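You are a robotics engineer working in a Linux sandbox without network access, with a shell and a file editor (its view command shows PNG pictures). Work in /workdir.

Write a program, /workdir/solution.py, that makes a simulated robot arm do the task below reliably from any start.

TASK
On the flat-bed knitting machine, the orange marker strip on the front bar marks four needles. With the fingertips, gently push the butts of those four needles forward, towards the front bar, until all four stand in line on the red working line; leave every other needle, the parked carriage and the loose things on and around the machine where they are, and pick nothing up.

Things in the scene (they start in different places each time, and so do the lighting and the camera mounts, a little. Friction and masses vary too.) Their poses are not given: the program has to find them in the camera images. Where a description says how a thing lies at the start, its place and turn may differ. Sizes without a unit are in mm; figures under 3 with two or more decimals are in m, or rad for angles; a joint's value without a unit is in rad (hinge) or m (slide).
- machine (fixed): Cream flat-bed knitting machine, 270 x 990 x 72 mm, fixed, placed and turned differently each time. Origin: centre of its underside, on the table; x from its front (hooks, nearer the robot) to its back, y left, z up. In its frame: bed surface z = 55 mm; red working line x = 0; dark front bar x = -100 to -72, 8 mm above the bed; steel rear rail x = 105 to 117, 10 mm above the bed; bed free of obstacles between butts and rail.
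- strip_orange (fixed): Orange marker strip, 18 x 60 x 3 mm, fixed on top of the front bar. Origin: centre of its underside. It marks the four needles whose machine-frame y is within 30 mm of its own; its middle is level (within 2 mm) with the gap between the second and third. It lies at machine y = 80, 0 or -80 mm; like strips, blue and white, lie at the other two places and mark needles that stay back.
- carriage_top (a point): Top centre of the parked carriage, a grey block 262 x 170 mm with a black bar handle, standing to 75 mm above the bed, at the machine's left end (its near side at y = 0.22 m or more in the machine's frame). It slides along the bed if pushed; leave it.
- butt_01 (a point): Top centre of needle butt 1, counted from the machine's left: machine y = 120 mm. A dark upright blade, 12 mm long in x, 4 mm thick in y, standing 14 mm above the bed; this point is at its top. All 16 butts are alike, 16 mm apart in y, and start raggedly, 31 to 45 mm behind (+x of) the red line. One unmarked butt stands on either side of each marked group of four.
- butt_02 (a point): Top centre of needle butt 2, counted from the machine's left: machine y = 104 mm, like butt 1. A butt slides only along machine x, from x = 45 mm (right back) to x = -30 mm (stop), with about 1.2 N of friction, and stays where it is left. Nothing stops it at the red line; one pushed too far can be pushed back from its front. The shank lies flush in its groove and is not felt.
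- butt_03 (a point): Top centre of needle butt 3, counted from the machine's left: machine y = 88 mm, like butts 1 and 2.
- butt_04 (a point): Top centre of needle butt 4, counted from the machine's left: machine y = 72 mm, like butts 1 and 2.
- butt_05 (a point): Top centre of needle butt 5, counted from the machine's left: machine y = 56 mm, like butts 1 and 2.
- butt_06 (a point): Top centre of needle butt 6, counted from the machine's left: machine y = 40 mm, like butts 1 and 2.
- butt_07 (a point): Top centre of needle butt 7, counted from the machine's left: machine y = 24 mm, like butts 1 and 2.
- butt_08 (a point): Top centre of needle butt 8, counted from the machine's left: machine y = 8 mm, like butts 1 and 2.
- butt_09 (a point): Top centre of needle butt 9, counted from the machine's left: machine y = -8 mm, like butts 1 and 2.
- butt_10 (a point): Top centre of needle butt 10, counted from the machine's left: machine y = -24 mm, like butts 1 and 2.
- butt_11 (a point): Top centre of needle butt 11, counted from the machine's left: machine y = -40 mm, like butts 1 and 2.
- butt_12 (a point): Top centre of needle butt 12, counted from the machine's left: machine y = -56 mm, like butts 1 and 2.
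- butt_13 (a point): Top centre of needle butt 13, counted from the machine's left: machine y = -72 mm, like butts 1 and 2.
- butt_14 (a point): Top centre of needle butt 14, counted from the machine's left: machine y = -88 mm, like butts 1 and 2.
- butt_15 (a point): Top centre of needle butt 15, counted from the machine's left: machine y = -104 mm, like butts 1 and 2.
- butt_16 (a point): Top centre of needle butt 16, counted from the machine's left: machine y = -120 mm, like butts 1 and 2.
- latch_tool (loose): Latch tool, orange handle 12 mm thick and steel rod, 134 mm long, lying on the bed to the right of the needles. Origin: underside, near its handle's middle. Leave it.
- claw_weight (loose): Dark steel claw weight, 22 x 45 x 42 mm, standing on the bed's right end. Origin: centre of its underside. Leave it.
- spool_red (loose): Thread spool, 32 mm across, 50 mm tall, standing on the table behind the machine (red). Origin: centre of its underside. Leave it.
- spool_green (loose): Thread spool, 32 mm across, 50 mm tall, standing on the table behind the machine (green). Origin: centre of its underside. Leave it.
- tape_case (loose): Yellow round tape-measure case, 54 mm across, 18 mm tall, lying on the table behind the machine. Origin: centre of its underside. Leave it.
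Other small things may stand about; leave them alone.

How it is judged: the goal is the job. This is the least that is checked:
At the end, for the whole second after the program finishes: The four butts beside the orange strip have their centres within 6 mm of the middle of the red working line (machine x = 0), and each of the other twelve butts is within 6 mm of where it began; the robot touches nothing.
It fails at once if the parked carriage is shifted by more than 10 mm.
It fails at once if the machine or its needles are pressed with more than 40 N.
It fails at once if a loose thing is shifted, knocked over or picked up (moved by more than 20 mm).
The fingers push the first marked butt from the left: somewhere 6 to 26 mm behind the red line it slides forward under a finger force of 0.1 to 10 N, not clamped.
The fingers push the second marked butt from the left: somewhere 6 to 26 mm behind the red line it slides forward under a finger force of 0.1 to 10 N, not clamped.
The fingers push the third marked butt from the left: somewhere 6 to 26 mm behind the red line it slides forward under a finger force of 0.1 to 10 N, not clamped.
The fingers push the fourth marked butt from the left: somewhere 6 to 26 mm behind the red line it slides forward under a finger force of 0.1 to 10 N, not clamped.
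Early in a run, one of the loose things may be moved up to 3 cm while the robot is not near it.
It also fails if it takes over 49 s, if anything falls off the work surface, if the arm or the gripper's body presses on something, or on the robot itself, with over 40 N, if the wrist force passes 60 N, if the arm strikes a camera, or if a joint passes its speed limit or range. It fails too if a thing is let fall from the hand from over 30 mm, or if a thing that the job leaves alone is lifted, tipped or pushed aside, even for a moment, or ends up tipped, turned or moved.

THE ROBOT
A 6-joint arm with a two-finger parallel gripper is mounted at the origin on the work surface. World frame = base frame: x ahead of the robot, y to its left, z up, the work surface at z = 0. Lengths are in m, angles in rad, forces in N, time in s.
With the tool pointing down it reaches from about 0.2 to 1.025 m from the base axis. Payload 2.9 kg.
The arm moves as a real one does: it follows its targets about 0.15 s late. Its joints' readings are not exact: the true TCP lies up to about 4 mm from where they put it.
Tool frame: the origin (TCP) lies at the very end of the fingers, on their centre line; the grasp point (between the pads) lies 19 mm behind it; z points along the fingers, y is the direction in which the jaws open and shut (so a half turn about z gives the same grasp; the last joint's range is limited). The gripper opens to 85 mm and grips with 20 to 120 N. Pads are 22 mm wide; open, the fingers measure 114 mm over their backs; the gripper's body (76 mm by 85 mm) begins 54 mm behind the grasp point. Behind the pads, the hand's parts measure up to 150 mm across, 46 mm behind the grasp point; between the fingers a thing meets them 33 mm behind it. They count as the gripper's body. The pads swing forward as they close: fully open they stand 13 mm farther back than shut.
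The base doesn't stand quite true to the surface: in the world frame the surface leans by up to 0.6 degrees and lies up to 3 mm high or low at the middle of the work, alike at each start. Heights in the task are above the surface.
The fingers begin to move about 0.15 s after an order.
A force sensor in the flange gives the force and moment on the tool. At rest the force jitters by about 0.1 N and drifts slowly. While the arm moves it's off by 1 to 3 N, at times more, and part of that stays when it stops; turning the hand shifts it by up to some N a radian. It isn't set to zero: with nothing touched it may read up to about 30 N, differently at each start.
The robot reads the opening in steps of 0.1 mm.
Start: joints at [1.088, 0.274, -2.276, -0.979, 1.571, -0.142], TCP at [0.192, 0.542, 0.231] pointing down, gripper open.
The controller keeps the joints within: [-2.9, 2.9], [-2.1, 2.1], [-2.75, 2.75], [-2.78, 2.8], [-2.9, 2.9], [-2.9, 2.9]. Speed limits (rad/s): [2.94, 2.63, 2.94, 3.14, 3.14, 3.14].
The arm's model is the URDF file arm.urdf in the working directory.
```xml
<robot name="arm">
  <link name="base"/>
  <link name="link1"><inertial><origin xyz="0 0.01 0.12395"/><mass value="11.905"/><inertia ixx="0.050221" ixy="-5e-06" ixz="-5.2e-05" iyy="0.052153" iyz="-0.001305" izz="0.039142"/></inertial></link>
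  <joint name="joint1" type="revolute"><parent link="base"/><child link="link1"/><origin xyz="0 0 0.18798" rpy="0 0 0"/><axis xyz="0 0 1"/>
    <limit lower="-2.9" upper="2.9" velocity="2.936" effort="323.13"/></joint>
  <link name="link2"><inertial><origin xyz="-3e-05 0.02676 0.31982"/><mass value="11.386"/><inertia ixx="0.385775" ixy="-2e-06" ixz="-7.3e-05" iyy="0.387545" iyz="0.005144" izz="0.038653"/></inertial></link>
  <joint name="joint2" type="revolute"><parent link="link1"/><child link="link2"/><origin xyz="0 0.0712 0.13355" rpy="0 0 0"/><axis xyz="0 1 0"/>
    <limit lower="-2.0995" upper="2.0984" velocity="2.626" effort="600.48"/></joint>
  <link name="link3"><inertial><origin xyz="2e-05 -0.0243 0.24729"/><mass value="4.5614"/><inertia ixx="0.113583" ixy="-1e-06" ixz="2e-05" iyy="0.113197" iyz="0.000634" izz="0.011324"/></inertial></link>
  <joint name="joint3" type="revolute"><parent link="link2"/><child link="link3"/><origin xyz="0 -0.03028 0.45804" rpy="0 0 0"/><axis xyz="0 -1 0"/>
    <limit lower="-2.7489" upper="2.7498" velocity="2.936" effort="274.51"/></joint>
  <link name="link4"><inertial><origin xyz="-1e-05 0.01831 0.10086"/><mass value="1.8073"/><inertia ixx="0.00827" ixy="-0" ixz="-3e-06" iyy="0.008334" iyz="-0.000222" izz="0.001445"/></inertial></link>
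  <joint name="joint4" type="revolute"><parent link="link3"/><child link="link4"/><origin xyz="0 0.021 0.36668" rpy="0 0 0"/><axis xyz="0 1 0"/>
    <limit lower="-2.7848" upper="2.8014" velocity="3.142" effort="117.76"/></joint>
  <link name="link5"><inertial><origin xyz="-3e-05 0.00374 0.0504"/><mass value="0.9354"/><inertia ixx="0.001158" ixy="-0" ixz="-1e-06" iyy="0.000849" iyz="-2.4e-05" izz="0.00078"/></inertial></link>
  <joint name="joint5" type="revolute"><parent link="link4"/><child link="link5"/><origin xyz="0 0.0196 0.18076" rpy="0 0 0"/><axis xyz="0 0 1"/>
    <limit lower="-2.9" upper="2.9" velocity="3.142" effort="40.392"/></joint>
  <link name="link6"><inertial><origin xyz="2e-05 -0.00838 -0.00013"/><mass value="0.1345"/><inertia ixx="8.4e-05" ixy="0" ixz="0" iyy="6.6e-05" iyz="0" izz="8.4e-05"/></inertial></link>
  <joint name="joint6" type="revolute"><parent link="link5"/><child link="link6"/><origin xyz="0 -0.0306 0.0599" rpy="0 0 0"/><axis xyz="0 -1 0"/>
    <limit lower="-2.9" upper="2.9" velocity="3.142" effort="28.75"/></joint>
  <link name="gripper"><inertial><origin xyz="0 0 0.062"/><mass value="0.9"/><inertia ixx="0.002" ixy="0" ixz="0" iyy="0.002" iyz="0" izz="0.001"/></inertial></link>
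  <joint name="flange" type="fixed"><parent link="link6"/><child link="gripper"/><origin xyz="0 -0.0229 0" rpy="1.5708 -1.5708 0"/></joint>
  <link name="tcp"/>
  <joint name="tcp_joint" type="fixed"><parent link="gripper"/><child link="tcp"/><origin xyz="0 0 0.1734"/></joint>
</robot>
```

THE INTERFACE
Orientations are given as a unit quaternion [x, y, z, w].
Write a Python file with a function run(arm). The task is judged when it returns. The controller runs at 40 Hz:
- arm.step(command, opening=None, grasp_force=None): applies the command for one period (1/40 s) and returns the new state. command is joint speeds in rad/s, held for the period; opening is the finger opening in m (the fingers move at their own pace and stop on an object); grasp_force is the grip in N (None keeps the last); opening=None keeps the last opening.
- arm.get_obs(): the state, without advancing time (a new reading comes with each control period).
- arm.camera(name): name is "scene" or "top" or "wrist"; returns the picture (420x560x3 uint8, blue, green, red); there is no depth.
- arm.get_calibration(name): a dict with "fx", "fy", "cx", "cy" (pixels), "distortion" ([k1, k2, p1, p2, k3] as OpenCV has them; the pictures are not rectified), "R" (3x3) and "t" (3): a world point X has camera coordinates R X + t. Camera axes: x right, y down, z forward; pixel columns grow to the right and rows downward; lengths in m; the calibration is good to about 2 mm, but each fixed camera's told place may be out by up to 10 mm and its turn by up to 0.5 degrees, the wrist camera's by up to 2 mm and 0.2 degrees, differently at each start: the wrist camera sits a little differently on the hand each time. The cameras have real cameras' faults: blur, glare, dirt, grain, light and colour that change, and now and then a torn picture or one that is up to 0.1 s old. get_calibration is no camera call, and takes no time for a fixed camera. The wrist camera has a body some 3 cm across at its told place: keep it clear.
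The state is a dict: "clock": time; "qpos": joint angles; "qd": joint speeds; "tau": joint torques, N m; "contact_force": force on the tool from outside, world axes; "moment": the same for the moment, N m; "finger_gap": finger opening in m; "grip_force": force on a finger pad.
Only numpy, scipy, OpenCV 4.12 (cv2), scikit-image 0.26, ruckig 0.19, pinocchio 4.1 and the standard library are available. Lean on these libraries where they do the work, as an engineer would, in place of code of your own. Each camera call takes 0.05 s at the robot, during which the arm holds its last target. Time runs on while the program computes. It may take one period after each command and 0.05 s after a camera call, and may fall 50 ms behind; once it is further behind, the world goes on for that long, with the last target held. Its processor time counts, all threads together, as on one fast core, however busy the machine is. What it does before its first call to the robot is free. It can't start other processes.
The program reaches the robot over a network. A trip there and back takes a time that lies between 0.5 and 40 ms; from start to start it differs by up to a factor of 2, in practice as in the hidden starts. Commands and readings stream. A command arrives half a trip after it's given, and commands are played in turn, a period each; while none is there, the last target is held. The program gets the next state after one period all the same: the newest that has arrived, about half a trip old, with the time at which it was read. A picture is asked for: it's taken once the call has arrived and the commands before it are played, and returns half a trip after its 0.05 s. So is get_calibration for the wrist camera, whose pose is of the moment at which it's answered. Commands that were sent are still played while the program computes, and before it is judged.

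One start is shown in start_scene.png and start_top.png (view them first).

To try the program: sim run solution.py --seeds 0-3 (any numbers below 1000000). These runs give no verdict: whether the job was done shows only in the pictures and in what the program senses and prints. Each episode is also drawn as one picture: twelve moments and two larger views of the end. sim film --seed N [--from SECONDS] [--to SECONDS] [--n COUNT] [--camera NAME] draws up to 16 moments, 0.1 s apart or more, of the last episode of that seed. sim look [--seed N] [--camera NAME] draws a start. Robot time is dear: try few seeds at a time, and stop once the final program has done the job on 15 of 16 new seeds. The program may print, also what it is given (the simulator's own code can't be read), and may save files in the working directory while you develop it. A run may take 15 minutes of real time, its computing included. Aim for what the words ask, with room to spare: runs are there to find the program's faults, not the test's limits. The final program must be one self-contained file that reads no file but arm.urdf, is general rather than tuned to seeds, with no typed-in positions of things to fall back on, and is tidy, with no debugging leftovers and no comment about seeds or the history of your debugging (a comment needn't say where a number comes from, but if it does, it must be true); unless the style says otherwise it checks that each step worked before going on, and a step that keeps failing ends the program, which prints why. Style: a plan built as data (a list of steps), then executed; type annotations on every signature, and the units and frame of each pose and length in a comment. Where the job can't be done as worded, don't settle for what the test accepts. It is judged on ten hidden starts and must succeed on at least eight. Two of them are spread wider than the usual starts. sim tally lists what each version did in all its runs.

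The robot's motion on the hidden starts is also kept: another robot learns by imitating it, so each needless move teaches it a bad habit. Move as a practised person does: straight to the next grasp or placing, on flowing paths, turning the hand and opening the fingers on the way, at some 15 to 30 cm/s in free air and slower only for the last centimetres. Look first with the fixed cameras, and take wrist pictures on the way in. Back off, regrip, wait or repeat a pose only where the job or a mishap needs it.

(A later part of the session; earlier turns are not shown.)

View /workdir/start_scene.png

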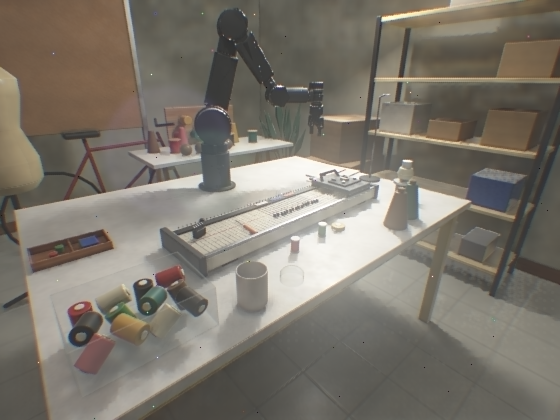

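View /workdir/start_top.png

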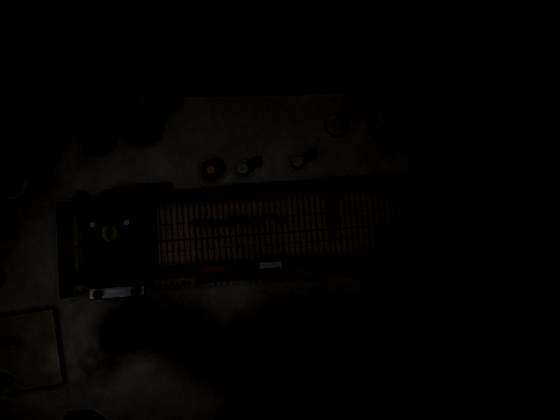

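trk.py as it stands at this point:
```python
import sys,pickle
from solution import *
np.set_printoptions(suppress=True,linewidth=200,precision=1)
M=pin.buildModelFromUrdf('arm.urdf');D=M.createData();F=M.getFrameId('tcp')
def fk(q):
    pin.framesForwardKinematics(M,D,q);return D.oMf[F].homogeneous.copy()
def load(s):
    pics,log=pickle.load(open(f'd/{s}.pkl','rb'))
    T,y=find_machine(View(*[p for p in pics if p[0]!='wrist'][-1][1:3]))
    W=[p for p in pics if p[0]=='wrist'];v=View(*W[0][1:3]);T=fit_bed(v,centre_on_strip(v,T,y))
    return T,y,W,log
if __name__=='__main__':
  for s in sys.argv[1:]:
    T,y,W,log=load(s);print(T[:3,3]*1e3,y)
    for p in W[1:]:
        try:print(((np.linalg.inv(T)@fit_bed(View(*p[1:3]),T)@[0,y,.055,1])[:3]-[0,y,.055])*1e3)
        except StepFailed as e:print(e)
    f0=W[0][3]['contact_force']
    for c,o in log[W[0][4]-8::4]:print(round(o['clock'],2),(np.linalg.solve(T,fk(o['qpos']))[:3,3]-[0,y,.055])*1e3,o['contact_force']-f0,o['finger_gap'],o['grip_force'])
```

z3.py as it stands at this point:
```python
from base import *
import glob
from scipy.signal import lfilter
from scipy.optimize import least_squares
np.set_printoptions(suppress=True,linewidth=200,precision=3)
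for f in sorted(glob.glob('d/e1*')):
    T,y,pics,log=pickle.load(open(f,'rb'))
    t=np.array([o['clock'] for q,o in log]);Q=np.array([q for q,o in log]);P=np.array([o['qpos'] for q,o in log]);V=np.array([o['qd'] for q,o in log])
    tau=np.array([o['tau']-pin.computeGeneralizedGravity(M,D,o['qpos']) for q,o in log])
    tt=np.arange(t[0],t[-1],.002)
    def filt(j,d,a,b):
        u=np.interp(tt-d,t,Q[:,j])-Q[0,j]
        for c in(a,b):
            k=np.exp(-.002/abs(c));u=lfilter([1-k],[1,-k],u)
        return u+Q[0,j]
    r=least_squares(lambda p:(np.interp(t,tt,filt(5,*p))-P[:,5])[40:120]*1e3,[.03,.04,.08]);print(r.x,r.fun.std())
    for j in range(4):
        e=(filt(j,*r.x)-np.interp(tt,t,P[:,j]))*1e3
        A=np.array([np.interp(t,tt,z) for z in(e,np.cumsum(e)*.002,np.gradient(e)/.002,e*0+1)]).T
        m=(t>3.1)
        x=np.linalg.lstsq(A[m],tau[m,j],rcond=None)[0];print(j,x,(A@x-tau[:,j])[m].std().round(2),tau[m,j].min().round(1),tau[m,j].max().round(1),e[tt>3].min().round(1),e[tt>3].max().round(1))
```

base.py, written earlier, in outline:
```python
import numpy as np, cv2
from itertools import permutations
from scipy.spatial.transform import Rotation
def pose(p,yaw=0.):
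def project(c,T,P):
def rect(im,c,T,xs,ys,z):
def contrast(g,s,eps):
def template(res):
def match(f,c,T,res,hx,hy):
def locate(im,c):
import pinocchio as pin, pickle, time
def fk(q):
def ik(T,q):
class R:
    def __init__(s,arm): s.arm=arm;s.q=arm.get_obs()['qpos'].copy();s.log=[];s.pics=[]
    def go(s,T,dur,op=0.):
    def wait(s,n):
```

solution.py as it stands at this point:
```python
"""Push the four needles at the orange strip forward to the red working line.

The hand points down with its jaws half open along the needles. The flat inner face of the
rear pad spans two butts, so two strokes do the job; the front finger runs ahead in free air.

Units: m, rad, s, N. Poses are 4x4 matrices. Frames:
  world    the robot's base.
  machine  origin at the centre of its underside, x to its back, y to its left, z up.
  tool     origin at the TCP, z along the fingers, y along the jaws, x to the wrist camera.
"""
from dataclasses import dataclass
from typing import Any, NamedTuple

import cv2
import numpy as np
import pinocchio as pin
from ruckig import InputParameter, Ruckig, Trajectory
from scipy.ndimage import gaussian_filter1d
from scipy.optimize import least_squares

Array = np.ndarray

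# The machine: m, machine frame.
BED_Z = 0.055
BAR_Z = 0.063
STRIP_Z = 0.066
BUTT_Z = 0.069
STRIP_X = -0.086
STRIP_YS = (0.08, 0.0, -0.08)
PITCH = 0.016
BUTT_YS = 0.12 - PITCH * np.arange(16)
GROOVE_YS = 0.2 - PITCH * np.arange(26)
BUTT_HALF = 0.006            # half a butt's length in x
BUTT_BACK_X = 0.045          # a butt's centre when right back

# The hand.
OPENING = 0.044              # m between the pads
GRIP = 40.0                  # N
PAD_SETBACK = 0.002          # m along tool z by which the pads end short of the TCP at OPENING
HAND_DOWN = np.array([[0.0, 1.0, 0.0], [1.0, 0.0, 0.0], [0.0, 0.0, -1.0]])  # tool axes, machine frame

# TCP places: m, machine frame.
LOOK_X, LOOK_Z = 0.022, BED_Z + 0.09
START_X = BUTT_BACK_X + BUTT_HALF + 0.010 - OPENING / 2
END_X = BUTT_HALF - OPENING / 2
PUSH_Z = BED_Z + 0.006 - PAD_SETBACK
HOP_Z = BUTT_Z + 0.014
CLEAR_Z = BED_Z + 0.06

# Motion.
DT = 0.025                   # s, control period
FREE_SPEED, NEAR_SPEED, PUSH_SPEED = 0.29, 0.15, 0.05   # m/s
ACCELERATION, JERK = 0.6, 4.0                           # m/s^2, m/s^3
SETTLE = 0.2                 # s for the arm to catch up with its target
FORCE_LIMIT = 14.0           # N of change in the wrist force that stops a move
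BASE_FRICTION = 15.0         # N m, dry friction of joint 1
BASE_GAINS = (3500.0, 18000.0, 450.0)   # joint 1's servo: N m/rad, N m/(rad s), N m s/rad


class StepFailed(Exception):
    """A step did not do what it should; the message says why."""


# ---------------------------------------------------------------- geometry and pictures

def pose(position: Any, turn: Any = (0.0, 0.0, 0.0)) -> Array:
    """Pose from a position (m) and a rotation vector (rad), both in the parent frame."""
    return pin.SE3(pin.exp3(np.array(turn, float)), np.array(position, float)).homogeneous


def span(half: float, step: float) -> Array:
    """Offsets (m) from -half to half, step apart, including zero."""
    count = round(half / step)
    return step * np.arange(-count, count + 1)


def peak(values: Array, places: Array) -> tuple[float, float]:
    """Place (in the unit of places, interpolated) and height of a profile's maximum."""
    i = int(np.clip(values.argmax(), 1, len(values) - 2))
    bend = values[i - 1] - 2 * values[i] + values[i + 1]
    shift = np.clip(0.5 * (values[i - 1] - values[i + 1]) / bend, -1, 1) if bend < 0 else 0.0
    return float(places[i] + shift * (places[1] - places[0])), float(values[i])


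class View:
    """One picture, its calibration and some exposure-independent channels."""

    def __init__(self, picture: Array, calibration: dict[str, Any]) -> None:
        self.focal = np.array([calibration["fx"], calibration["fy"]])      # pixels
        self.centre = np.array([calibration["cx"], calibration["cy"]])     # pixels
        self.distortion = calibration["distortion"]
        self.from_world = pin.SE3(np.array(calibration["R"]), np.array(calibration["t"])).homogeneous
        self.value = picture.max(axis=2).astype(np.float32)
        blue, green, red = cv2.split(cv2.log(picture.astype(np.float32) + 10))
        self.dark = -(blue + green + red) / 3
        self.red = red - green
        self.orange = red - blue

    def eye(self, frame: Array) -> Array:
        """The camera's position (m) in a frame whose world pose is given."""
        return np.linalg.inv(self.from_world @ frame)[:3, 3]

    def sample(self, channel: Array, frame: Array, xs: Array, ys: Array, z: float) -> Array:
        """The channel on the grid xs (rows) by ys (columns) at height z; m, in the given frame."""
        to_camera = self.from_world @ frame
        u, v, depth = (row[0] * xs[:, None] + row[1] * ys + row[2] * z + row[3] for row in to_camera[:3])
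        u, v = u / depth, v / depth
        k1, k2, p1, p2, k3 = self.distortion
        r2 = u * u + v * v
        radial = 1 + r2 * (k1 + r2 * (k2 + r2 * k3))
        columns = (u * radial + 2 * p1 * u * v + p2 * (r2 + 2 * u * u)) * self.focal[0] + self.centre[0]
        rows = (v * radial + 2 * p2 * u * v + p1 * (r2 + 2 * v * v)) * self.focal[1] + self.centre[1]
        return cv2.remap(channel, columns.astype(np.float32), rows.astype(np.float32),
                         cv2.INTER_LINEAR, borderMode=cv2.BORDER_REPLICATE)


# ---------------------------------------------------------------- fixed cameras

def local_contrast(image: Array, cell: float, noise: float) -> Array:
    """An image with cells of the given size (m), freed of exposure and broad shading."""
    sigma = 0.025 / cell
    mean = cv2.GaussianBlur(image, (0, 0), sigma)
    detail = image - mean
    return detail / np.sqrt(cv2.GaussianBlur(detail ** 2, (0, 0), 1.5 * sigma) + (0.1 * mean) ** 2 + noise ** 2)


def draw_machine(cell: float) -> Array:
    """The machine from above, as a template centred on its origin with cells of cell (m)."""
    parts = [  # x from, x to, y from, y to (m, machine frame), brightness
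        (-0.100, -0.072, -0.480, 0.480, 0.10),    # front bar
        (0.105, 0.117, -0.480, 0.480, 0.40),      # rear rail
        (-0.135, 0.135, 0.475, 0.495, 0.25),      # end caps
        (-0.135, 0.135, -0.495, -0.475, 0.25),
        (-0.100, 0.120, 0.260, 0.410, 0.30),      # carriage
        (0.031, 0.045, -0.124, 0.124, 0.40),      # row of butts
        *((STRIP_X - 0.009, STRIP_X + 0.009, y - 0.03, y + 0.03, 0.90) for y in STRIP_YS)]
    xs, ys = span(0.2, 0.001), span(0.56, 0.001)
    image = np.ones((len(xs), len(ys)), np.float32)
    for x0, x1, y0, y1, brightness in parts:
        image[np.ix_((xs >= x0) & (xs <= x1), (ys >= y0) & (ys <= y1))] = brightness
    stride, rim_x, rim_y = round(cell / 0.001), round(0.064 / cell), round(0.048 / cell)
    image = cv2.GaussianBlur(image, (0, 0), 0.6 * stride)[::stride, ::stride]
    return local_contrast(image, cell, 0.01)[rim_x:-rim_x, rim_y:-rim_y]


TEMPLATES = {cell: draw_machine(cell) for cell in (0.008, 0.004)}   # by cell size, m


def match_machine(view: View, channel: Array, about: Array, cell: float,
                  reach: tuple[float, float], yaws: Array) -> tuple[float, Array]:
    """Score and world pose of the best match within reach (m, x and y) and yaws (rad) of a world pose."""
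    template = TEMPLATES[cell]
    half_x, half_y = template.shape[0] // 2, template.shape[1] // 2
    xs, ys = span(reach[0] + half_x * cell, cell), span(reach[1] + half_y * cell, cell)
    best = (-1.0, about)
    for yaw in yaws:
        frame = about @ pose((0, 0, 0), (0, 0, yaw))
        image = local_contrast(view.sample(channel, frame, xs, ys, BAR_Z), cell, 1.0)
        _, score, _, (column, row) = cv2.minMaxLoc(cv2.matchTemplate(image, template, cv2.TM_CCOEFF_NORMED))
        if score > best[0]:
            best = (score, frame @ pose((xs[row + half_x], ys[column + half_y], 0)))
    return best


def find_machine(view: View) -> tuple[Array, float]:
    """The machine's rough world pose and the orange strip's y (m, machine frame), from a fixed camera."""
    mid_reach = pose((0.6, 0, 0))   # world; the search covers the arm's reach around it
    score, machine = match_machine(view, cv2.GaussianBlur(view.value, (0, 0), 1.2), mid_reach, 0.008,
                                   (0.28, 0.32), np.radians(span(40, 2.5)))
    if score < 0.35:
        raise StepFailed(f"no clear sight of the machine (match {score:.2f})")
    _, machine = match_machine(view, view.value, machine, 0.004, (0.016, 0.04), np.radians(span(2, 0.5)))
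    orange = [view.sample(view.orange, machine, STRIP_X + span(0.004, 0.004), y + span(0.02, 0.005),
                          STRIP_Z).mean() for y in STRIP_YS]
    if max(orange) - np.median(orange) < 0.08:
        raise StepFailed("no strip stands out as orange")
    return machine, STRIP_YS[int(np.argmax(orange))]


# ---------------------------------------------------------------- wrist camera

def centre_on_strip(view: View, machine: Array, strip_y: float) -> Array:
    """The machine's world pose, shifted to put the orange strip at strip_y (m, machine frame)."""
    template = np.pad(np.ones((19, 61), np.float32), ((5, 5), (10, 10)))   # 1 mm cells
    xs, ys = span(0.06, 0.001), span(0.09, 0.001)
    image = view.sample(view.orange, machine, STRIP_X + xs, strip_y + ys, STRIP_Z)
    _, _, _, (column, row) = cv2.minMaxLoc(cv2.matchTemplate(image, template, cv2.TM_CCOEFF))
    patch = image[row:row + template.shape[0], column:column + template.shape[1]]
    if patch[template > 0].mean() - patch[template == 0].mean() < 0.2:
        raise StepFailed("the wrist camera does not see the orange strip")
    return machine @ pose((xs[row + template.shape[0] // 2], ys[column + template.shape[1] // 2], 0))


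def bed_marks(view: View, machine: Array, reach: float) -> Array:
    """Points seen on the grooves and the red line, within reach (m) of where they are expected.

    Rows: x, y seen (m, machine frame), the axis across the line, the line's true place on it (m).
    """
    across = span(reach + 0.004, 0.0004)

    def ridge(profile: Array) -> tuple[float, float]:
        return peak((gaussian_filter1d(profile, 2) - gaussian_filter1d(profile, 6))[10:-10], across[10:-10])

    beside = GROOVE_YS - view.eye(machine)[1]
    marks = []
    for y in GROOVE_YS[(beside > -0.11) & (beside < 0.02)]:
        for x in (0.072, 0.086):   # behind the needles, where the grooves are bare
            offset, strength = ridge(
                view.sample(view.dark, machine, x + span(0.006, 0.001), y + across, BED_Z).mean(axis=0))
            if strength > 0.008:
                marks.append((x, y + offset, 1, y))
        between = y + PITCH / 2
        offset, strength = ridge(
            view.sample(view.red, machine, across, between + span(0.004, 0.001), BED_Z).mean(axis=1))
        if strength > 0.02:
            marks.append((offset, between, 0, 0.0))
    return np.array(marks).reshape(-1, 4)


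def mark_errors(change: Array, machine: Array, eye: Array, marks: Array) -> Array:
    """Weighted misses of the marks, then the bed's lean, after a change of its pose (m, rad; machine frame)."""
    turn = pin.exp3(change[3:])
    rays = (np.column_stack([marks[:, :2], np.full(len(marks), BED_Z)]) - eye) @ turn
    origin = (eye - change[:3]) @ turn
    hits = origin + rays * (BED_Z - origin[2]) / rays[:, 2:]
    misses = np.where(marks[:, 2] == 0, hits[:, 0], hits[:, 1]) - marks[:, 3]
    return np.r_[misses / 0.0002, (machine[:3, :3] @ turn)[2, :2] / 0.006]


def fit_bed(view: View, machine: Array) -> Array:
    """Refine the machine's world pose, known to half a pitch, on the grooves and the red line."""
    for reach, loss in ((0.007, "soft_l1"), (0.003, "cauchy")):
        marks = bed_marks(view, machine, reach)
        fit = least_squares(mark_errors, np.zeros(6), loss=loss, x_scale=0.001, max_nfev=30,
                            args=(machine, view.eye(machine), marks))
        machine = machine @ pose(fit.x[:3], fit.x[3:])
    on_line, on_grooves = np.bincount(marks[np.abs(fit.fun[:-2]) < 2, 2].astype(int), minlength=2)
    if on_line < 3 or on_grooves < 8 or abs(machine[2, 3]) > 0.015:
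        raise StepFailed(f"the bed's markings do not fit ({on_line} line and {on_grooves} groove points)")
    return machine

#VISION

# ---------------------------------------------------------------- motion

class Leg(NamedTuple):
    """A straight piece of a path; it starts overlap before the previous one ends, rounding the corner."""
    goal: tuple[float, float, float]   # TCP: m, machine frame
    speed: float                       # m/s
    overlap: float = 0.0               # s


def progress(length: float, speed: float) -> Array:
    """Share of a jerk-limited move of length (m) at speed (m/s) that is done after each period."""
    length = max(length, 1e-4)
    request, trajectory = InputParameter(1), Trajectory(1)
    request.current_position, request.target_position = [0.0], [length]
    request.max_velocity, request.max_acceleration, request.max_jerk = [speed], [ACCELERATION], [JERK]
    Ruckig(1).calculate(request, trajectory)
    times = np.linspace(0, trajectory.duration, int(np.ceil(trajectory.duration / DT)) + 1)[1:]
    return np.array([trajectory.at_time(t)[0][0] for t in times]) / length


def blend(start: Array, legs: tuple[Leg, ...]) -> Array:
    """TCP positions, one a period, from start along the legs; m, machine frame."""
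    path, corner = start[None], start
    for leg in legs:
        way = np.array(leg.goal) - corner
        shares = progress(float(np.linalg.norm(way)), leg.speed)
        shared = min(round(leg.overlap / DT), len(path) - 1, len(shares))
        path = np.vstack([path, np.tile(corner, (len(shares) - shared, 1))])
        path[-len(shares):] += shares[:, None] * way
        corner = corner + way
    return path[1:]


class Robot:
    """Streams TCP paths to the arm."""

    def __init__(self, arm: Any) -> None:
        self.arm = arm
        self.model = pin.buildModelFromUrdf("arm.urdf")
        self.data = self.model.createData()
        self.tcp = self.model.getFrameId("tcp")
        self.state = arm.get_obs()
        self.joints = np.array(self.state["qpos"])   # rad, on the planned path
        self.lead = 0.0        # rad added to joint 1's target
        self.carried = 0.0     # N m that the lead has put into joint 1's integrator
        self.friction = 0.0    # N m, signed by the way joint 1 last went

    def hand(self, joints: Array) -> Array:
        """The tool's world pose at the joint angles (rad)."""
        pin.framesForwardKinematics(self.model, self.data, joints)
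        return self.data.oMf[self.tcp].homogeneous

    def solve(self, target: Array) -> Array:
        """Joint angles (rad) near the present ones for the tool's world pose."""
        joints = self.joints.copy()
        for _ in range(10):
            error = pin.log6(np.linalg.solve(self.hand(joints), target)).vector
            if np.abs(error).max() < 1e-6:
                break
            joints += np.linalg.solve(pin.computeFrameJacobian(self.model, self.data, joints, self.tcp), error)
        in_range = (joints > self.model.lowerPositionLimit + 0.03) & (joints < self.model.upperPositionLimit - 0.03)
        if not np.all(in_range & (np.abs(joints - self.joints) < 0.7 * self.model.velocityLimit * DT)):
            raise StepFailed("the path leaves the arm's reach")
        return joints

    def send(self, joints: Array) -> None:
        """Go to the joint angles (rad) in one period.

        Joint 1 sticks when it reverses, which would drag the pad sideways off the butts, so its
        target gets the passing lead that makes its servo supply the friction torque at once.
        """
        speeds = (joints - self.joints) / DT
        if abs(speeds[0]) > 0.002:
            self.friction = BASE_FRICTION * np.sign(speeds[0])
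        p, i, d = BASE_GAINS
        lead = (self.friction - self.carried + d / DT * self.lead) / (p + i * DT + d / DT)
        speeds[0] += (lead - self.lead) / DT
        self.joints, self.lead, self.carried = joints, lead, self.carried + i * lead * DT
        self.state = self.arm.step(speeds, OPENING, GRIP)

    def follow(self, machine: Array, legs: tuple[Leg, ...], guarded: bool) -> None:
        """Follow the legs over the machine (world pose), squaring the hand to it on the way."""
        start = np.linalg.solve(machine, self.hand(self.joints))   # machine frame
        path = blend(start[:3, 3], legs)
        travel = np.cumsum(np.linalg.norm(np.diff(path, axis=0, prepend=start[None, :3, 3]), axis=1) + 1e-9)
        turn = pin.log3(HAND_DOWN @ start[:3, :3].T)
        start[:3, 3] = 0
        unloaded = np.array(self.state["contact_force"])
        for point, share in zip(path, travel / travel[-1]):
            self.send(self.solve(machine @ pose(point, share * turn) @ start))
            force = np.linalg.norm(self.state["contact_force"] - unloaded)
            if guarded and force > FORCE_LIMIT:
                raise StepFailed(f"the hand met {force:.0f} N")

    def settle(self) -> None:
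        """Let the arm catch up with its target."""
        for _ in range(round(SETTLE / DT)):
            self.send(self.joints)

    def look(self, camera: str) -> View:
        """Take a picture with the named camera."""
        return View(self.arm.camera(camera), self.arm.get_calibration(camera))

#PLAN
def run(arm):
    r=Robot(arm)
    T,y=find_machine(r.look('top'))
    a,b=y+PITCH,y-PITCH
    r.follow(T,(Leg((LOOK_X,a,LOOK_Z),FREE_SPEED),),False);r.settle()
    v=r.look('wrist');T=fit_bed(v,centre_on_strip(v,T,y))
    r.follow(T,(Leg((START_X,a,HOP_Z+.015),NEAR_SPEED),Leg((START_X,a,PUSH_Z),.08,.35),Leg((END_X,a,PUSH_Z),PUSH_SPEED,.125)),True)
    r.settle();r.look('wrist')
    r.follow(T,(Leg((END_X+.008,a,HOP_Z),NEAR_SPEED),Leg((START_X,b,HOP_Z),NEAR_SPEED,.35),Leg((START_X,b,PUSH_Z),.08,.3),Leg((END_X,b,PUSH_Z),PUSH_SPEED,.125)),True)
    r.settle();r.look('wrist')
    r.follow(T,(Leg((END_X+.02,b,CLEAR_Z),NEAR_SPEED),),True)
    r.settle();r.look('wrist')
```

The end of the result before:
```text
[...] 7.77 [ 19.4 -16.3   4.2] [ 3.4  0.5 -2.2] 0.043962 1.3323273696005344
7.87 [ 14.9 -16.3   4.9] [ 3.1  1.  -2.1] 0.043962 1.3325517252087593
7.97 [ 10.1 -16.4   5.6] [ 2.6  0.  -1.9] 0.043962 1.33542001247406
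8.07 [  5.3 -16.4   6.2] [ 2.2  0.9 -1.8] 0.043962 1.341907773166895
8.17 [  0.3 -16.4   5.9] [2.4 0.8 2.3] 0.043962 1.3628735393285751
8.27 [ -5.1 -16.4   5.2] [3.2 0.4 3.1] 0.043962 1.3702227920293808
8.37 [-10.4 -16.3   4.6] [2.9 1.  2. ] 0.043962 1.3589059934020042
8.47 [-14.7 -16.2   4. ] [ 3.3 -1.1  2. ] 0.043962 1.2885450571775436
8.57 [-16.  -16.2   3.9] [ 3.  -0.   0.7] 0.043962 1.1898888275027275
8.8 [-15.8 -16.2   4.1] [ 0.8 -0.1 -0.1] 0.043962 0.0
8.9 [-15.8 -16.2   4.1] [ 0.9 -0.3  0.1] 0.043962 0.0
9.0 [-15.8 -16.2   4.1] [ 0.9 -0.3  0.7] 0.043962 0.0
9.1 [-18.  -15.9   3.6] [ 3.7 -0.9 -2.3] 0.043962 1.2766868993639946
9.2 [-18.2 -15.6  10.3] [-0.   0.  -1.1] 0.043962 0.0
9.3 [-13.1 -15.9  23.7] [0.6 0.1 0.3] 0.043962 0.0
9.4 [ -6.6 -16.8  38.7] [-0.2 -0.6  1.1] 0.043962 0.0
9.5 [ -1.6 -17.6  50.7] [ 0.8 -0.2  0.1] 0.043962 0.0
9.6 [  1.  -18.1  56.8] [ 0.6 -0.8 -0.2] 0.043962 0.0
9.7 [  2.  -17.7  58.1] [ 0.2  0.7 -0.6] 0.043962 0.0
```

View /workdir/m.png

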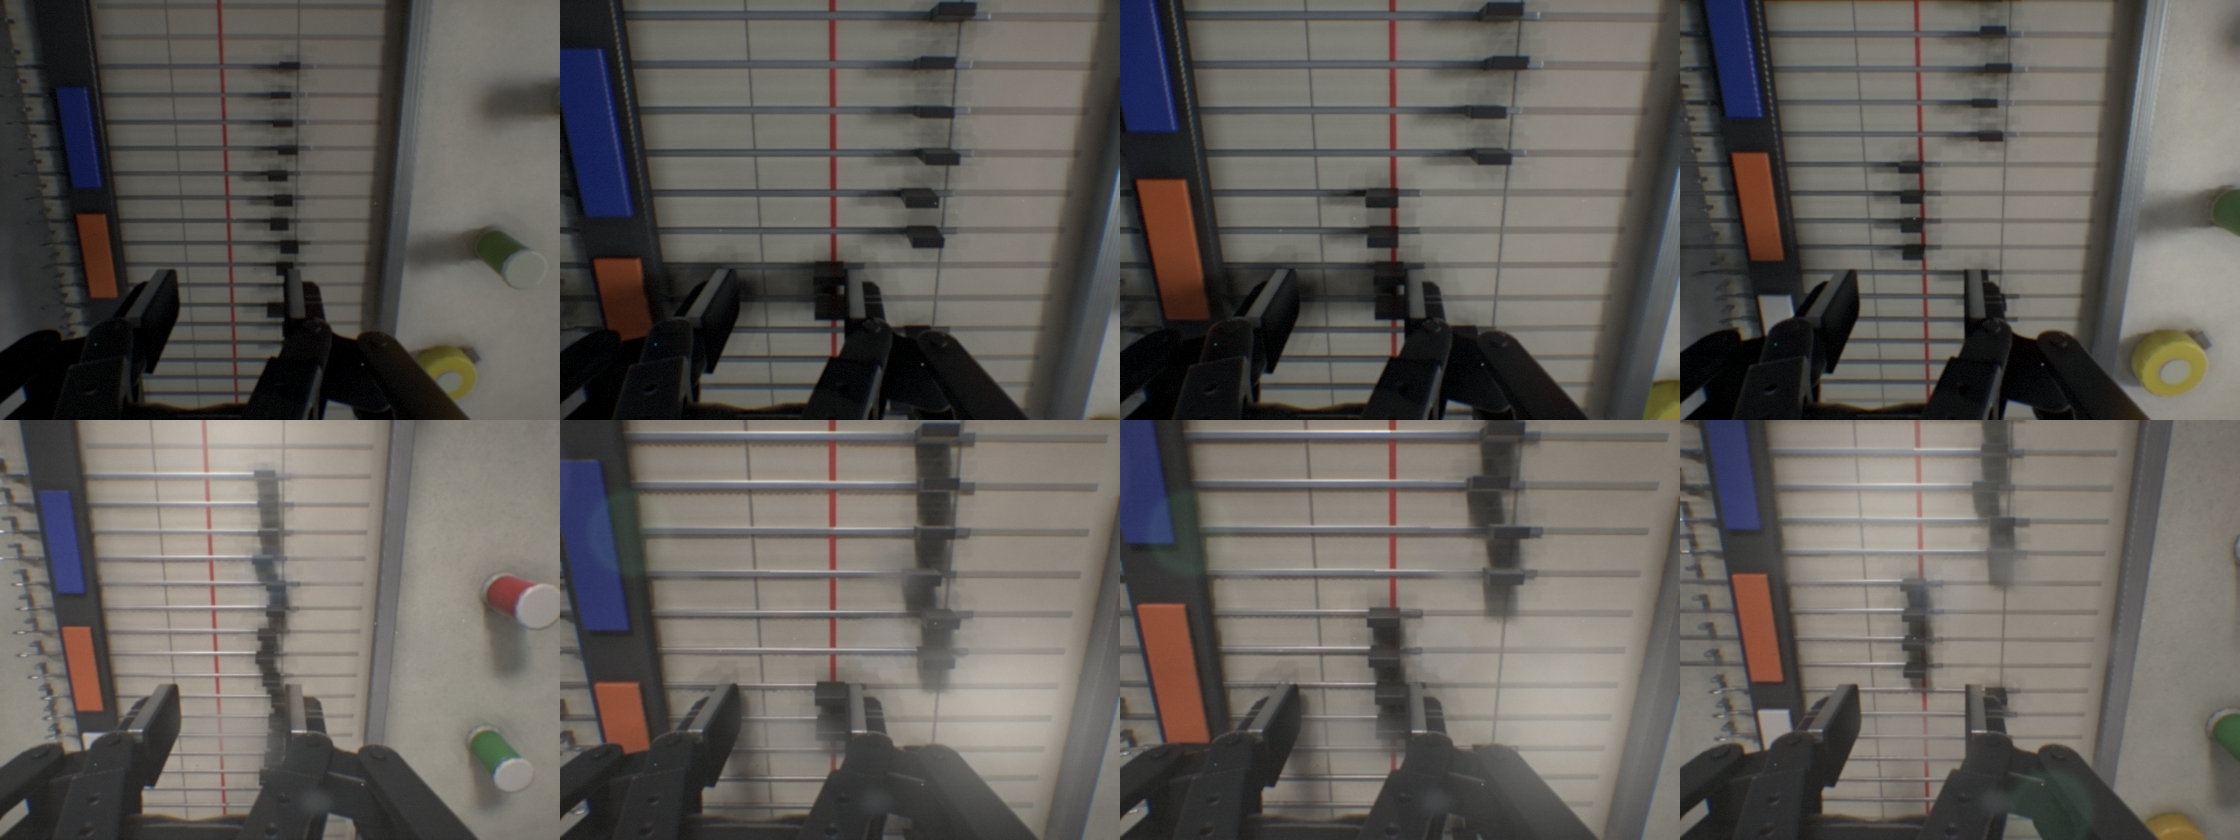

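```bash
cd /workdir; cat > z3.py <<'E'
from trk import *
from scipy.signal import lfilter
np.set_printoptions(suppress=True,linewidth=200,precision=3)
for s in sys.argv[1:]:
    pics,log=pickle.load(open(f'd/{s}.pkl','rb'))
    t=np.array([o['clock'] for q,o in log]);P=np.array([o['qpos'] for q,o in log]);Q=P[0]+np.cumsum([c for c,o in log],0)*DT;V=np.array([o['qd'] for q,o in log])
    tau=np.array([o['tau']-pin.computeGeneralizedGravity(M,D,o['qpos']) for q,o in log])
    tt=np.arange(t[0],t[-1],.002)
    def filt(j,d,a):
        u=np.interp(tt-d,t,Q[:,j])-Q[0,j]
        for c in(a,a):
            k=np.exp(-.002/abs(c));u=lfilter([1-k],[1,-k],u)
        return u+Q[0,j]
    for j in (0,1,2,3):
        def f(p,full=False):
            e=(filt(j,*p)-np.interp(tt,t,P[:,j]))*1e3
            A=np.array([np.interp(t,tt,z) for z in(e,np.cumsum(e)*.002,np.gradient(e)/.002,e*0+1)]).T
            m=(t>3.1);x=np.linalg.lstsq(A[m],tau[m,j],rcond=None)[0]
            return x if full else (A@x-tau[:,j])[m]
        r=least_squares(f,[.07,.058]);m=t>3.1
        print(j,r.x,f(r.x,True),r.fun.std().round(2),[np.percentile(tau[m&(sg*V[:,j]>.01),j],[10,50,90]).round(1) if (m&(sg*V[:,j]>.01)).any() else 0 for sg in(1,-1)])
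E
python3 z3.py s1 s28
```

```bash
cd /workdir; cat > z6.py <<'E'
from trk import *
from base import project
rows=[]
for s in sys.argv[1:]:
    T,y,W,log=load(s);a=[]
    for n,im,c,o,k in (W[0],W[1]):
        Z=cv2.resize(im[245:345,135:325],None,fx=5,fy=5,interpolation=cv2.INTER_CUBIC).astype('f4');Z=(255*((Z-Z.min())/np.ptp(Z))**.6).astype('u1')
        P=np.array([[xx,yy,z] for xx in(.011,-.011) for yy in(-.029,-.022,.022,.029) for z in(-.002,-.0395)])
        for u in project(c,fk(o['qpos']),P): cv2.circle(Z,tuple(((u-[135,245]+.5)*5).astype(int).tolist()),3,(0,0,255),-1)
        a.append(Z)
    rows.append(np.hstack(a))
cv2.imwrite('m.png',np.vstack(rows))
E
python3 z6.py s1 s28
```

View /workdir/m.png

```text
0 [0.088 0.047] [  3.997   6.992   0.494 -14.857] 1.93 [array([15.3, 15.9, 17.3]), array([-18.5, -16.2, -14.4])]
1 [0.033 0.073] [   7.823   10.696    0.383 -144.631] 15.29 [array([ 22.3,  53.2, 101.1]), array([-136.9,  -42. ,    1.4])]
2 [-0.102  0.107] [ 1.314  2.087  0.092 11.491] 7.2 [array([11.7, 17.6, 28. ]), array([-28.1, -20. , -12.5])]
3 [0.032 0.062] [0.748 0.61  0.018 6.564] 2.16 [array([5.7, 7.4, 9.8]), array([-7.3, -6.7, -5.1])]
0 [0.1   0.046] [  3.885   6.475   0.498 -16.683] 1.62 [array([15.9, 16.4, 16.9]), array([-18.3, -16.2, -13.9])]
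1 [0.032 0.078] [   7.331   12.293    0.359 -152.616] 15.32 [array([ 21. ,  52.9, 106.3]), array([-136.3,  -46.4,    0.1])]
2 [-0.064  0.099] [1.538 2.575 0.107 8.506] 6.63 [array([12.1, 17.6, 27.9]), array([-28. , -19.7, -12.2])]
3 [0.037 0.063] [0.729 0.67  0.02  8.027] 2.13 [array([5.7, 7.3, 9.4]), array([-7.3, -6.8, -5.2])]
```

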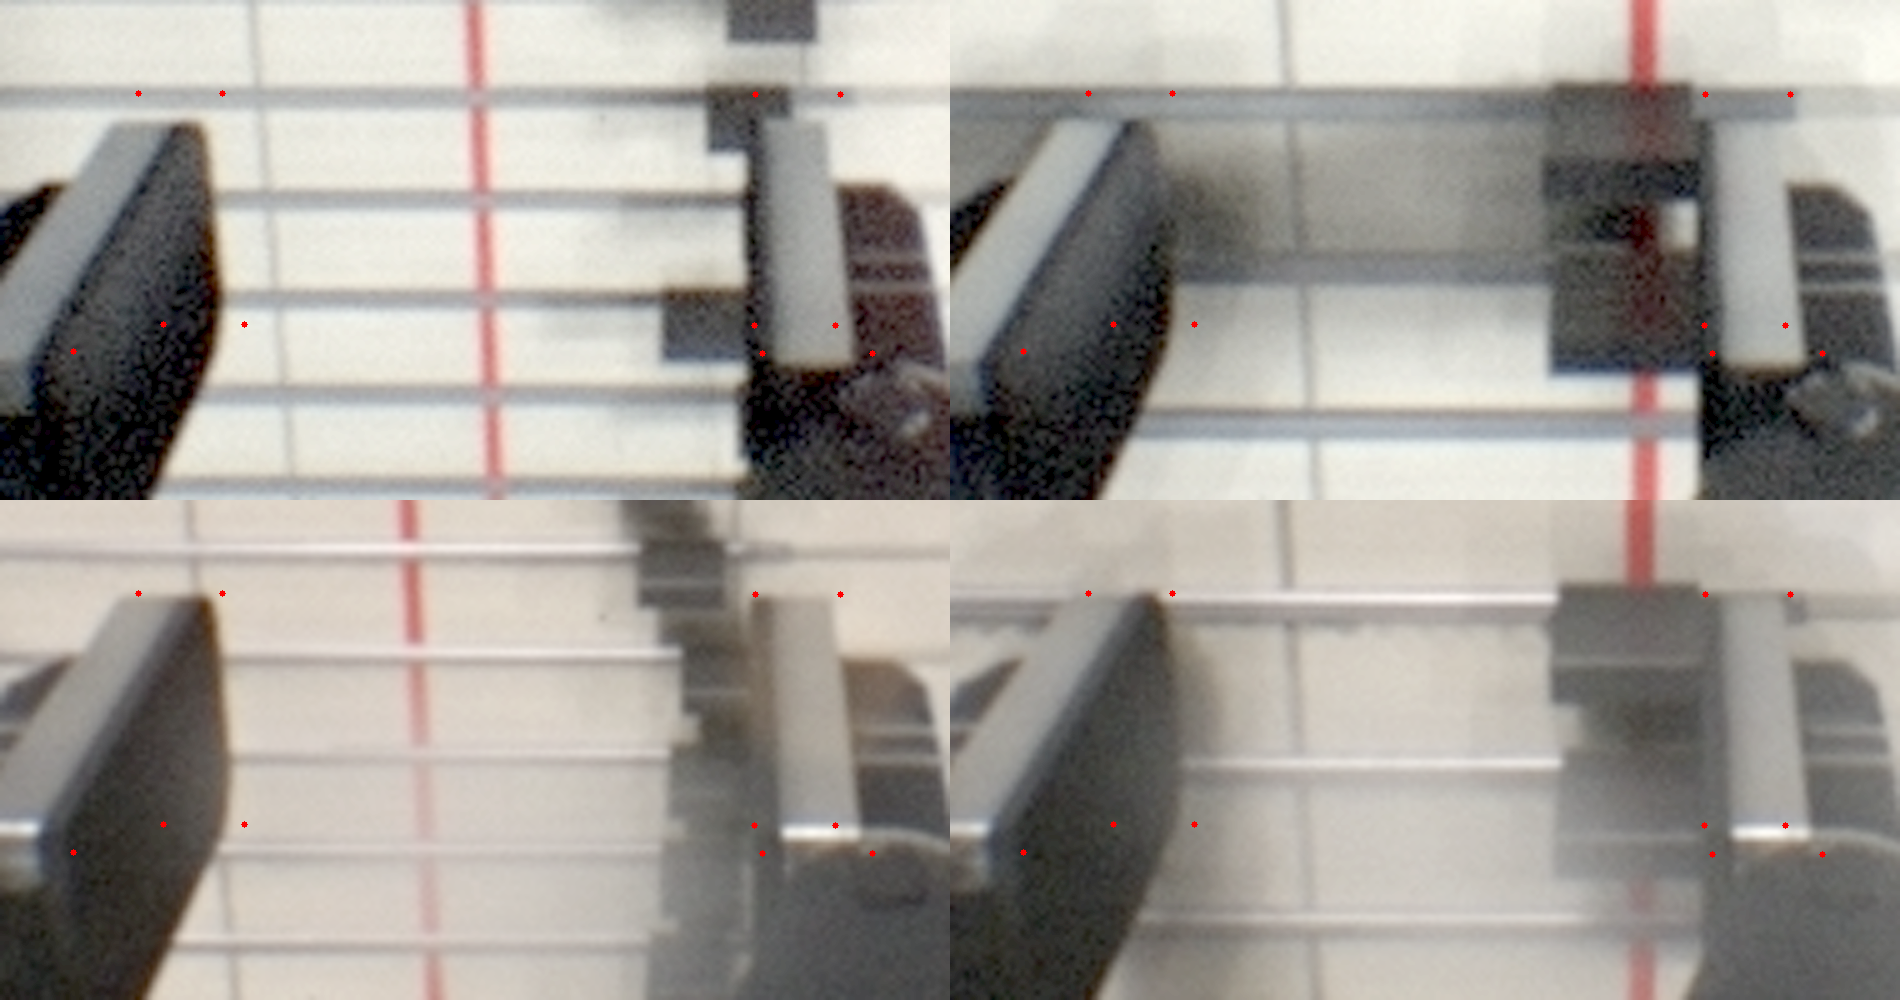

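```bash
cd /workdir; cat > ed.py <<'E'
s=open('solution.py').read()
def between(a,b,new):
    global s
    i=s.index(a);j=s.index(b,i) if b else len(s);s=s[:i]+new+s[j:]
s=s.replace('''wrist camera.
"""
from dataclasses''','''wrist camera.
Paths are given for "the pad": the middle of the lower edge of the rear pad's inner face.
"""
from collections import Counter
from dataclasses''')
between('BUTT_YS =','GROOVE_YS','')
between('BUTT_HALF =','class StepFailed','''BUTT_HALF = 0.006                 # half a butt's length in x
BUTT_RANGE = (-0.030, 0.045)      # x of a butt's centre at its two stops

# The needles of interest, from the left: a neighbour, the marked four, the other neighbour.
NEEDLE_YS = PITCH * (2.5 - np.arange(6))   # m, machine y from the orange strip's place
LEFT_PAIR, RIGHT_PAIR, NEIGHBOURS = (1, 2), (3, 4), (0, 5)
ON_LINE = 0.0035                  # m in machine x within which a butt counts as on the line

# The hand.
OPENING = 0.044                   # m between the pads
GRIP = 40.0                       # N
PAD = (0.0, OPENING / 2, -0.002)  # m, tool frame, at that opening
HAND_DOWN = np.array([[0.0, 1.0, 0.0], [1.0, 0.0, 0.0], [0.0, 0.0, -1.0]])  # tool axes, machine frame
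UPRIGHT_REACH = 0.475             # m from the base axis; for a pad any nearer the hand leans
WRIST_HEIGHT = 0.22               # m from the fingertips up to joint 4
BUTT_FEEL = 0.42                  # N of pad reading that each sliding butt gives at least

# Places of the pad: m, machine frame.
LOOK_X, LOOK_Z = 0.044, BED_Z + 0.095
HOP_Z = BUTT_Z + 0.014
PUSH_Z = BED_Z + 0.007
RUN_UP = 0.010                    # free way in x before and after a push

# Motion.
DT = 0.025                        # s, control period
FREE_SPEED, NEAR_SPEED, LOWER_SPEED, PUSH_SPEED = 0.29, 0.18, 0.06, 0.05   # m/s
ACCELERATION, JERK = 0.6, 4.0     # m/s^2, m/s^3
SETTLE = 0.175                    # s for the arm to catch up with its target
FORCE_LIMIT = 14.0                # N of change in the wrist force that stops a stroke
STICTION = np.array([0.0043, 0.003, 0.0035, 0.004, 0.0, 0.0])   # rad: friction over servo stiffness
SERVO_RESET, SERVO_DAMPING = 0.195, 0.13                        # s, integral and derivative times

MAX_FAILURES = 4                  # of one kind of step


''')
s=s.replace('#VISION\n','''
def find_butt(view: View, machine: Array, y: float) -> float:
    """Centre x of the butt in the groove at y (m, machine frame): a dark stretch with two sharp ends."""
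    cell = 0.0005   # m
    xs = np.arange(BUTT_RANGE[0] - 0.008, BUTT_RANGE[1] + 0.009, cell)
    profile = np.mean([view.sample(view.dark, machine, xs, y + span(0.001, 0.001), z).mean(axis=1)
                       for z in (BUTT_Z - 0.008, BUTT_Z - 0.004, BUTT_Z)], axis=0)
    slope = gaussian_filter1d(profile, 1.2, order=1)
    half = round(BUTT_HALF / cell)
    front, back = slope[:-2 * half].clip(0), (-slope[2 * half:]).clip(0)
    return peak(front * back, xs[half:-half])[0]

''')
s=s.replace('# TCP: m, machine frame','# the pad: m, machine frame').replace('"""TCP positions, one a period','"""Pad positions, one a period')
between('class Robot:',None,'''def swing(start: Array, goal: Array) -> Array:
    """Pad positions, one a period, on an arc round the base from start to goal; m, world frame."""
    ends = np.array([[np.hypot(x, y), np.arctan2(y, x), z] for x, y, z in (start, goal)])
    way = ends[1] - ends[0]
    length = float(np.linalg.norm(way * (1, ends[:, 0].mean(), 1)))
    radius, bearing, height = (ends[0] + progress(length, FREE_SPEED)[:, None] * way).T
    return np.column_stack([radius * np.cos(bearing), radius * np.sin(bearing), height])


class Robot:
    """Streams paths of the pad to the arm."""

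    def __init__(self, arm: Any) -> None:
        self.arm = arm
        self.model = pin.buildModelFromUrdf("arm.urdf")
        tcp = self.model.frames[self.model.getFrameId("tcp")]
        self.frame = self.model.addFrame(
            pin.Frame("pad", tcp.parentJoint, tcp.placement * pin.SE3(pose(PAD)), pin.FrameType.OP_FRAME))
        self.data = self.model.createData()
        self.state = arm.get_obs()
        self.joints = np.array(self.state["qpos"])   # rad, on the planned path
        self.heading = np.zeros(6)    # sign of each joint's last motion
        self.lead = np.zeros(6)       # rad added to the joints' targets
        self.absorbed = np.zeros(6)   # rad of lead taken over by the servos' integrators

    def pad(self, joints: Array) -> Array:
        """World pose of the pad, with the tool's axes, at the joint angles (rad)."""
        pin.framesForwardKinematics(self.model, self.data, joints)
        return self.data.oMf[self.frame].homogeneous

    def solve(self, target: Array, previous: Array) -> Array:
        """Joint angles (rad) for the pad's world pose, one period on from the previous ones."""
        joints = previous.copy()
        for _ in range(10):
            error = pin.log6(np.linalg.solve(self.pad(joints), target)).vector
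            if np.abs(error).max() < 1e-6:
                break
            joints += np.linalg.solve(pin.computeFrameJacobian(self.model, self.data, joints, self.frame), error)
        in_range = (joints > self.model.lowerPositionLimit + 0.02) & (joints < self.model.upperPositionLimit - 0.02)
        if not np.all(in_range & (np.abs(joints - previous) < 0.7 * self.model.velocityLimit * DT)):
            raise StepFailed("the path leaves the arm's reach")
        return joints

    def send(self, joints: Array) -> None:
        """Go to the joint angles (rad) in one period.

        A joint sticks when it reverses, which bends the pad's path by millimetres, so its target
        gets the passing lead that makes its servo supply the friction torque at once.
        """
        change = joints - self.joints
        self.heading = np.where(np.abs(change) > 0.002 * DT, np.sign(change), self.heading)
        lead = ((STICTION * self.heading - self.absorbed + self.lead * SERVO_DAMPING / DT)
                / (1 + DT / SERVO_RESET + SERVO_DAMPING / DT))
        self.state = self.arm.step((change + lead - self.lead) / DT, OPENING, GRIP)
        self.joints, self.lead = joints, lead
        self.absorbed += lead * DT / SERVO_RESET

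    def follow(self, path: Array, axes: Array, guarded: bool = False) -> Array:
        """Take the pad along a path (m, world), turning the tool to axes (world), and let it arrive.

        Returns the pad's force reading (N) at each point of the path.
        """
        start = self.pad(self.joints)
        travel = np.cumsum(np.linalg.norm(np.diff(path, axis=0, prepend=start[None, :3, 3]), axis=1) + 1e-9)
        turn = pin.log3(axes @ start[:3, :3].T)
        start[:3, 3] = 0
        route = [self.joints]
        for point, share in zip(path, travel / travel[-1]):
            route.append(self.solve(pose(point, (1 - (1 - share) ** 2) * turn) @ start, route[-1]))
        lag = round(SETTLE / DT)
        unloaded = np.array(self.state["contact_force"])
        felt = []
        for joints in route[1:] + route[-1:] * lag:
            self.send(joints)
            felt.append(self.state["grip_force"])
            force = np.linalg.norm(self.state["contact_force"] - unloaded)
            if guarded and force > FORCE_LIMIT:
                for back in np.linspace(self.joints, self.state["qpos"], 3)[1:]:
                    self.send(back)
                raise StepFailed(f"the hand met {force:.0f} N")
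        return np.array(felt[lag:])

    def look(self, camera: str) -> View:
        """Take a picture with the named camera."""
        return View(self.arm.camera(camera), self.arm.get_calibration(camera))


# ---------------------------------------------------------------- the plan

class Job:
    """The robot and what the steps have learnt about the scene."""

    machine: Array   # world pose
    strip_y: float   # m, machine frame
    butts: Array     # m, machine x of the butts at NEEDLE_YS when last seen

    def __init__(self, robot: Robot) -> None:
        self.robot = robot

    def tool_axes(self) -> Array:
        """Tool axes (world): square to the machine, leaning only if the elbow cannot fold enough."""
        nearest = min(np.hypot(*(self.machine @ (0, self.strip_y + y, 0, 1))[:2]) for y in (PITCH, -PITCH))
        lean = max(0.0, UPRIGHT_REACH - nearest) / WRIST_HEIGHT   # rad
        return self.machine[:3, :3] @ pin.exp3(np.array([0, lean, 0])) @ HAND_DOWN

    def pad(self) -> Array:
        """Where the pad has been sent: m, machine frame."""
        return np.linalg.solve(self.machine, self.robot.pad(self.robot.joints))[:3, 3]

    def move(self, legs: list[Leg], guarded: bool) -> Array:
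        """Take the pad along the legs; returns its force readings (N), one a period."""
        path = blend(self.pad(), legs) @ self.machine[:3, :3].T + self.machine[:3, 3]
        return self.robot.follow(path, self.tool_axes(), guarded)

    def lift_off(self) -> list[Leg]:
        """Legs that ease the pads off the butts and above them; none if they are up already."""
        x, y, z = self.pad()
        if z > HOP_Z:
            return []
        x += RUN_UP if x < OPENING / 2 else -RUN_UP / 2
        return [Leg((x, y, z + 0.002), NEAR_SPEED), Leg((x, y, max(HOP_Z, z + 0.002)), NEAR_SPEED, 0.3)]


@dataclass(frozen=True)
class Locate:
    """Find the machine and the orange strip with the first fixed camera that shows them clearly."""
    cameras: tuple[str, ...]

    def do(self, job: Job) -> None:
        reasons = []
        for camera in self.cameras:
            try:
                job.machine, job.strip_y = find_machine(job.robot.look(camera))
                return
            except StepFailed as failure:
                reasons.append(f"{camera}: {failure}")
        raise StepFailed("; ".join(reasons))


@dataclass(frozen=True)
class Approach:
    """Swing to above the marked needles, setting the jaws on the way."""
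    place: tuple[float, float, float]   # the pad: m, machine frame, y from the strip's place

    def do(self, job: Job) -> None:
        robot = job.robot
        x, y, z = self.place
        goal = (job.machine @ (x, job.strip_y + y, z, 1))[:3]   # m, world
        robot.follow(swing(robot.pad(robot.joints)[:3, 3], goal), job.tool_axes())
        if np.linalg.norm(robot.pad(robot.state["qpos"])[:3, 3] - goal) > 0.015:
            raise StepFailed("the hand did not arrive above the needles")


@dataclass(frozen=True)
class Survey:
    """Fix the machine's pose and the butts' places from a wrist picture."""

    def do(self, job: Job) -> None:
        view = job.robot.look("wrist")
        rough = centre_on_strip(view, job.machine, job.strip_y)
        machine = fit_bed(view, rough)
        mismatch = np.linalg.norm((centre_on_strip(view, machine, job.strip_y) - machine)[:3, 3])   # m
        if mismatch > 0.005:
            raise StepFailed(f"the strip and the bed's markings disagree by {1000 * mismatch:.0f} mm")
        job.machine = machine
        job.butts = np.array([find_butt(view, machine, job.strip_y + y) for y in NEEDLE_YS])


@dataclass(frozen=True)
class Stroke:
    """Come down astride a pair of butts and slide them to the line, unless they are there already."""
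    pair: tuple[int, int]   # indices into NEEDLE_YS
    forward: bool = True    # False: bring back, with the front pad, butts that went too far

    def do(self, job: Job) -> None:
        xs, ys = job.butts[list(self.pair)], NEEDLE_YS[list(self.pair)]
        due = xs > ON_LINE if self.forward else xs < -ON_LINE
        if not due.any():
            return
        # The pad's lane and ends: m, machine frame. The lane favours a butt that is due alone.
        y = job.strip_y + (ys.mean() + ys[due].mean()) / 2
        if self.forward:
            start, end = max(xs.max(), BUTT_RANGE[1] * (xs.min() > 0.025)) + BUTT_HALF + RUN_UP, BUTT_HALF
        else:
            start, end = xs.min() - BUTT_HALF - RUN_UP + OPENING, OPENING - BUTT_HALF
        felt = job.move([*job.lift_off(),
                         Leg((start, y, HOP_Z), NEAR_SPEED, 0.35),
                         Leg((start, y, PUSH_Z), LOWER_SPEED, 0.3),
                         Leg((end, y, PUSH_Z), PUSH_SPEED, 0.15)], guarded=True)
        force = np.percentile(felt[-12:], 75)   # N, over the last centimetre
        if force < BUTT_FEEL * due.sum():
            raise StepFailed(f"the pad felt {force:.2f} N, too little for {due.sum()} butt(s)")


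@dataclass(frozen=True)
class Withdraw:
    """Lift the hand clear, to where the wrist camera sees the marked needles and their neighbours."""
    place: tuple[float, float, float]   # the pad: m, machine frame, y from the strip's place

    def do(self, job: Job) -> None:
        x, y, z = self.place
        felt = job.move([*job.lift_off(), Leg((x, job.strip_y + y, z), NEAR_SPEED, 0.4)], guarded=False)
        if felt[-1] > BUTT_FEEL:
            raise StepFailed("the fingers still touch something")


@dataclass(frozen=True)
class Verify:
    """Check in the last survey that the marked butts stand on the line."""

    def do(self, job: Job) -> None:
        marked, beside = job.butts[[*LEFT_PAIR, *RIGHT_PAIR]], job.butts[list(NEIGHBOURS)]
        seen = f"marked butts at {np.round(1000 * marked, 1)} mm, neighbours at {np.round(1000 * beside, 1)} mm"
        if np.abs(marked).max() > ON_LINE:
            raise StepFailed(seen)
        print(f"Done: {seen}.")


Step = Locate | Approach | Survey | Stroke | Withdraw | Verify

ABOVE = Approach((LOOK_X, PITCH, LOOK_Z))
CLEAR = Withdraw((LOOK_X - 0.015, -PITCH - 0.006, LOOK_Z))
PLAN: list[Step] = [Locate(("top", "scene")), ABOVE, Survey(),
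                    Stroke(LEFT_PAIR), Stroke(RIGHT_PAIR),
                    CLEAR, Survey(), Verify()]
TOUCH_UP: list[Step] = [Stroke(LEFT_PAIR), Stroke(RIGHT_PAIR),
                        Stroke(LEFT_PAIR, forward=False), Stroke(RIGHT_PAIR, forward=False),
                        CLEAR, Survey(), Verify()]


def replan(failed: Step, count: int, rest: list[Step]) -> list[Step]:
    """The steps to take after the count-th failure of a kind of step."""
    if isinstance(failed, Stroke):
        return [CLEAR, Survey(), *TOUCH_UP]
    if isinstance(failed, Verify):
        return [Survey(), *TOUCH_UP]
    if isinstance(failed, Survey) and count > 1:   # glare or dirt in the way: look from elsewhere
        return [Approach((LOOK_X - 0.01 * count, -0.01 * count, LOOK_Z + 0.01 * count)), failed, *rest]
    return [failed, *rest]


def run(arm: Any) -> None:
    """Execute the plan, replanning after a failed step and giving up on one that keeps failing."""
    cv2.setNumThreads(1)
    job = Job(Robot(arm))
    steps = list(PLAN)
    failures: Counter[str] = Counter()
    while steps:
        step = steps.pop(0)
        name = type(step).__name__
        try:
            step.do(job)
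        except StepFailed as failure:
            failures[name] += 1
            print(f"{name} failed: {failure}.")
            if failures[name] >= MAX_FAILURES or job.robot.state["clock"] > LAST_RETRY:
                print(f"Giving up: {name} has failed {failures[name]} time(s).")
                if isinstance(step, Stroke) and job.lift_off():
                    job.move(job.lift_off(), guarded=False)
                return
            steps = replan(step, failures[name], steps)
''')
s=s.replace("# of one kind of step\n","# of one kind of step\nLAST_RETRY = 35.0                 # s on the clock after which nothing is tried again\n").replace("legs: tuple[Leg, ...]","legs: list[Leg]")
open('solution.py','w').write(s)
E
python3 ed.py; sed -i 's/(np.linalg.solve(T,fk(o\[.qpos.\]))/(np.linalg.solve(T,fk(o["qpos"])@pose(PAD))/' trk.py
cat > bt.py <<'E'
from trk import *
import glob,time
for s in sys.argv[1:]:
    T,y,W,log=load(s)
    for p in (W[0],W[-1]):
        t=time.time();v=View(*p[1:3]);T2=fit_bed(v,centre_on_strip(v,T,y));print(s,np.array([find_butt(v,T2,y+k) for k in NEEDLE_YS])*1e3,(centre_on_strip(v,T2,y)-T2)[:3,3]*1e3,round(time.time()-t,3))
E
python3 bt.py s1 s28
```

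```text
s1 [36.3 33.9 40.4 37.6 41.2 32.7] [-1.1  1.9  0. ] 0.021
s1 [36.1 -4.2 -4.3 -4.7 -4.6 30.1] [-1.1  1.9  0. ] 0.024
s28 [40.6 35.1 33.6 37.6 43.9 45. ] [0. 0. 0.] 0.019
s28 [40.8 -3.3 -3.2 -3.8 -3.8 41. ] [0. 0. 0.] 0.02
```

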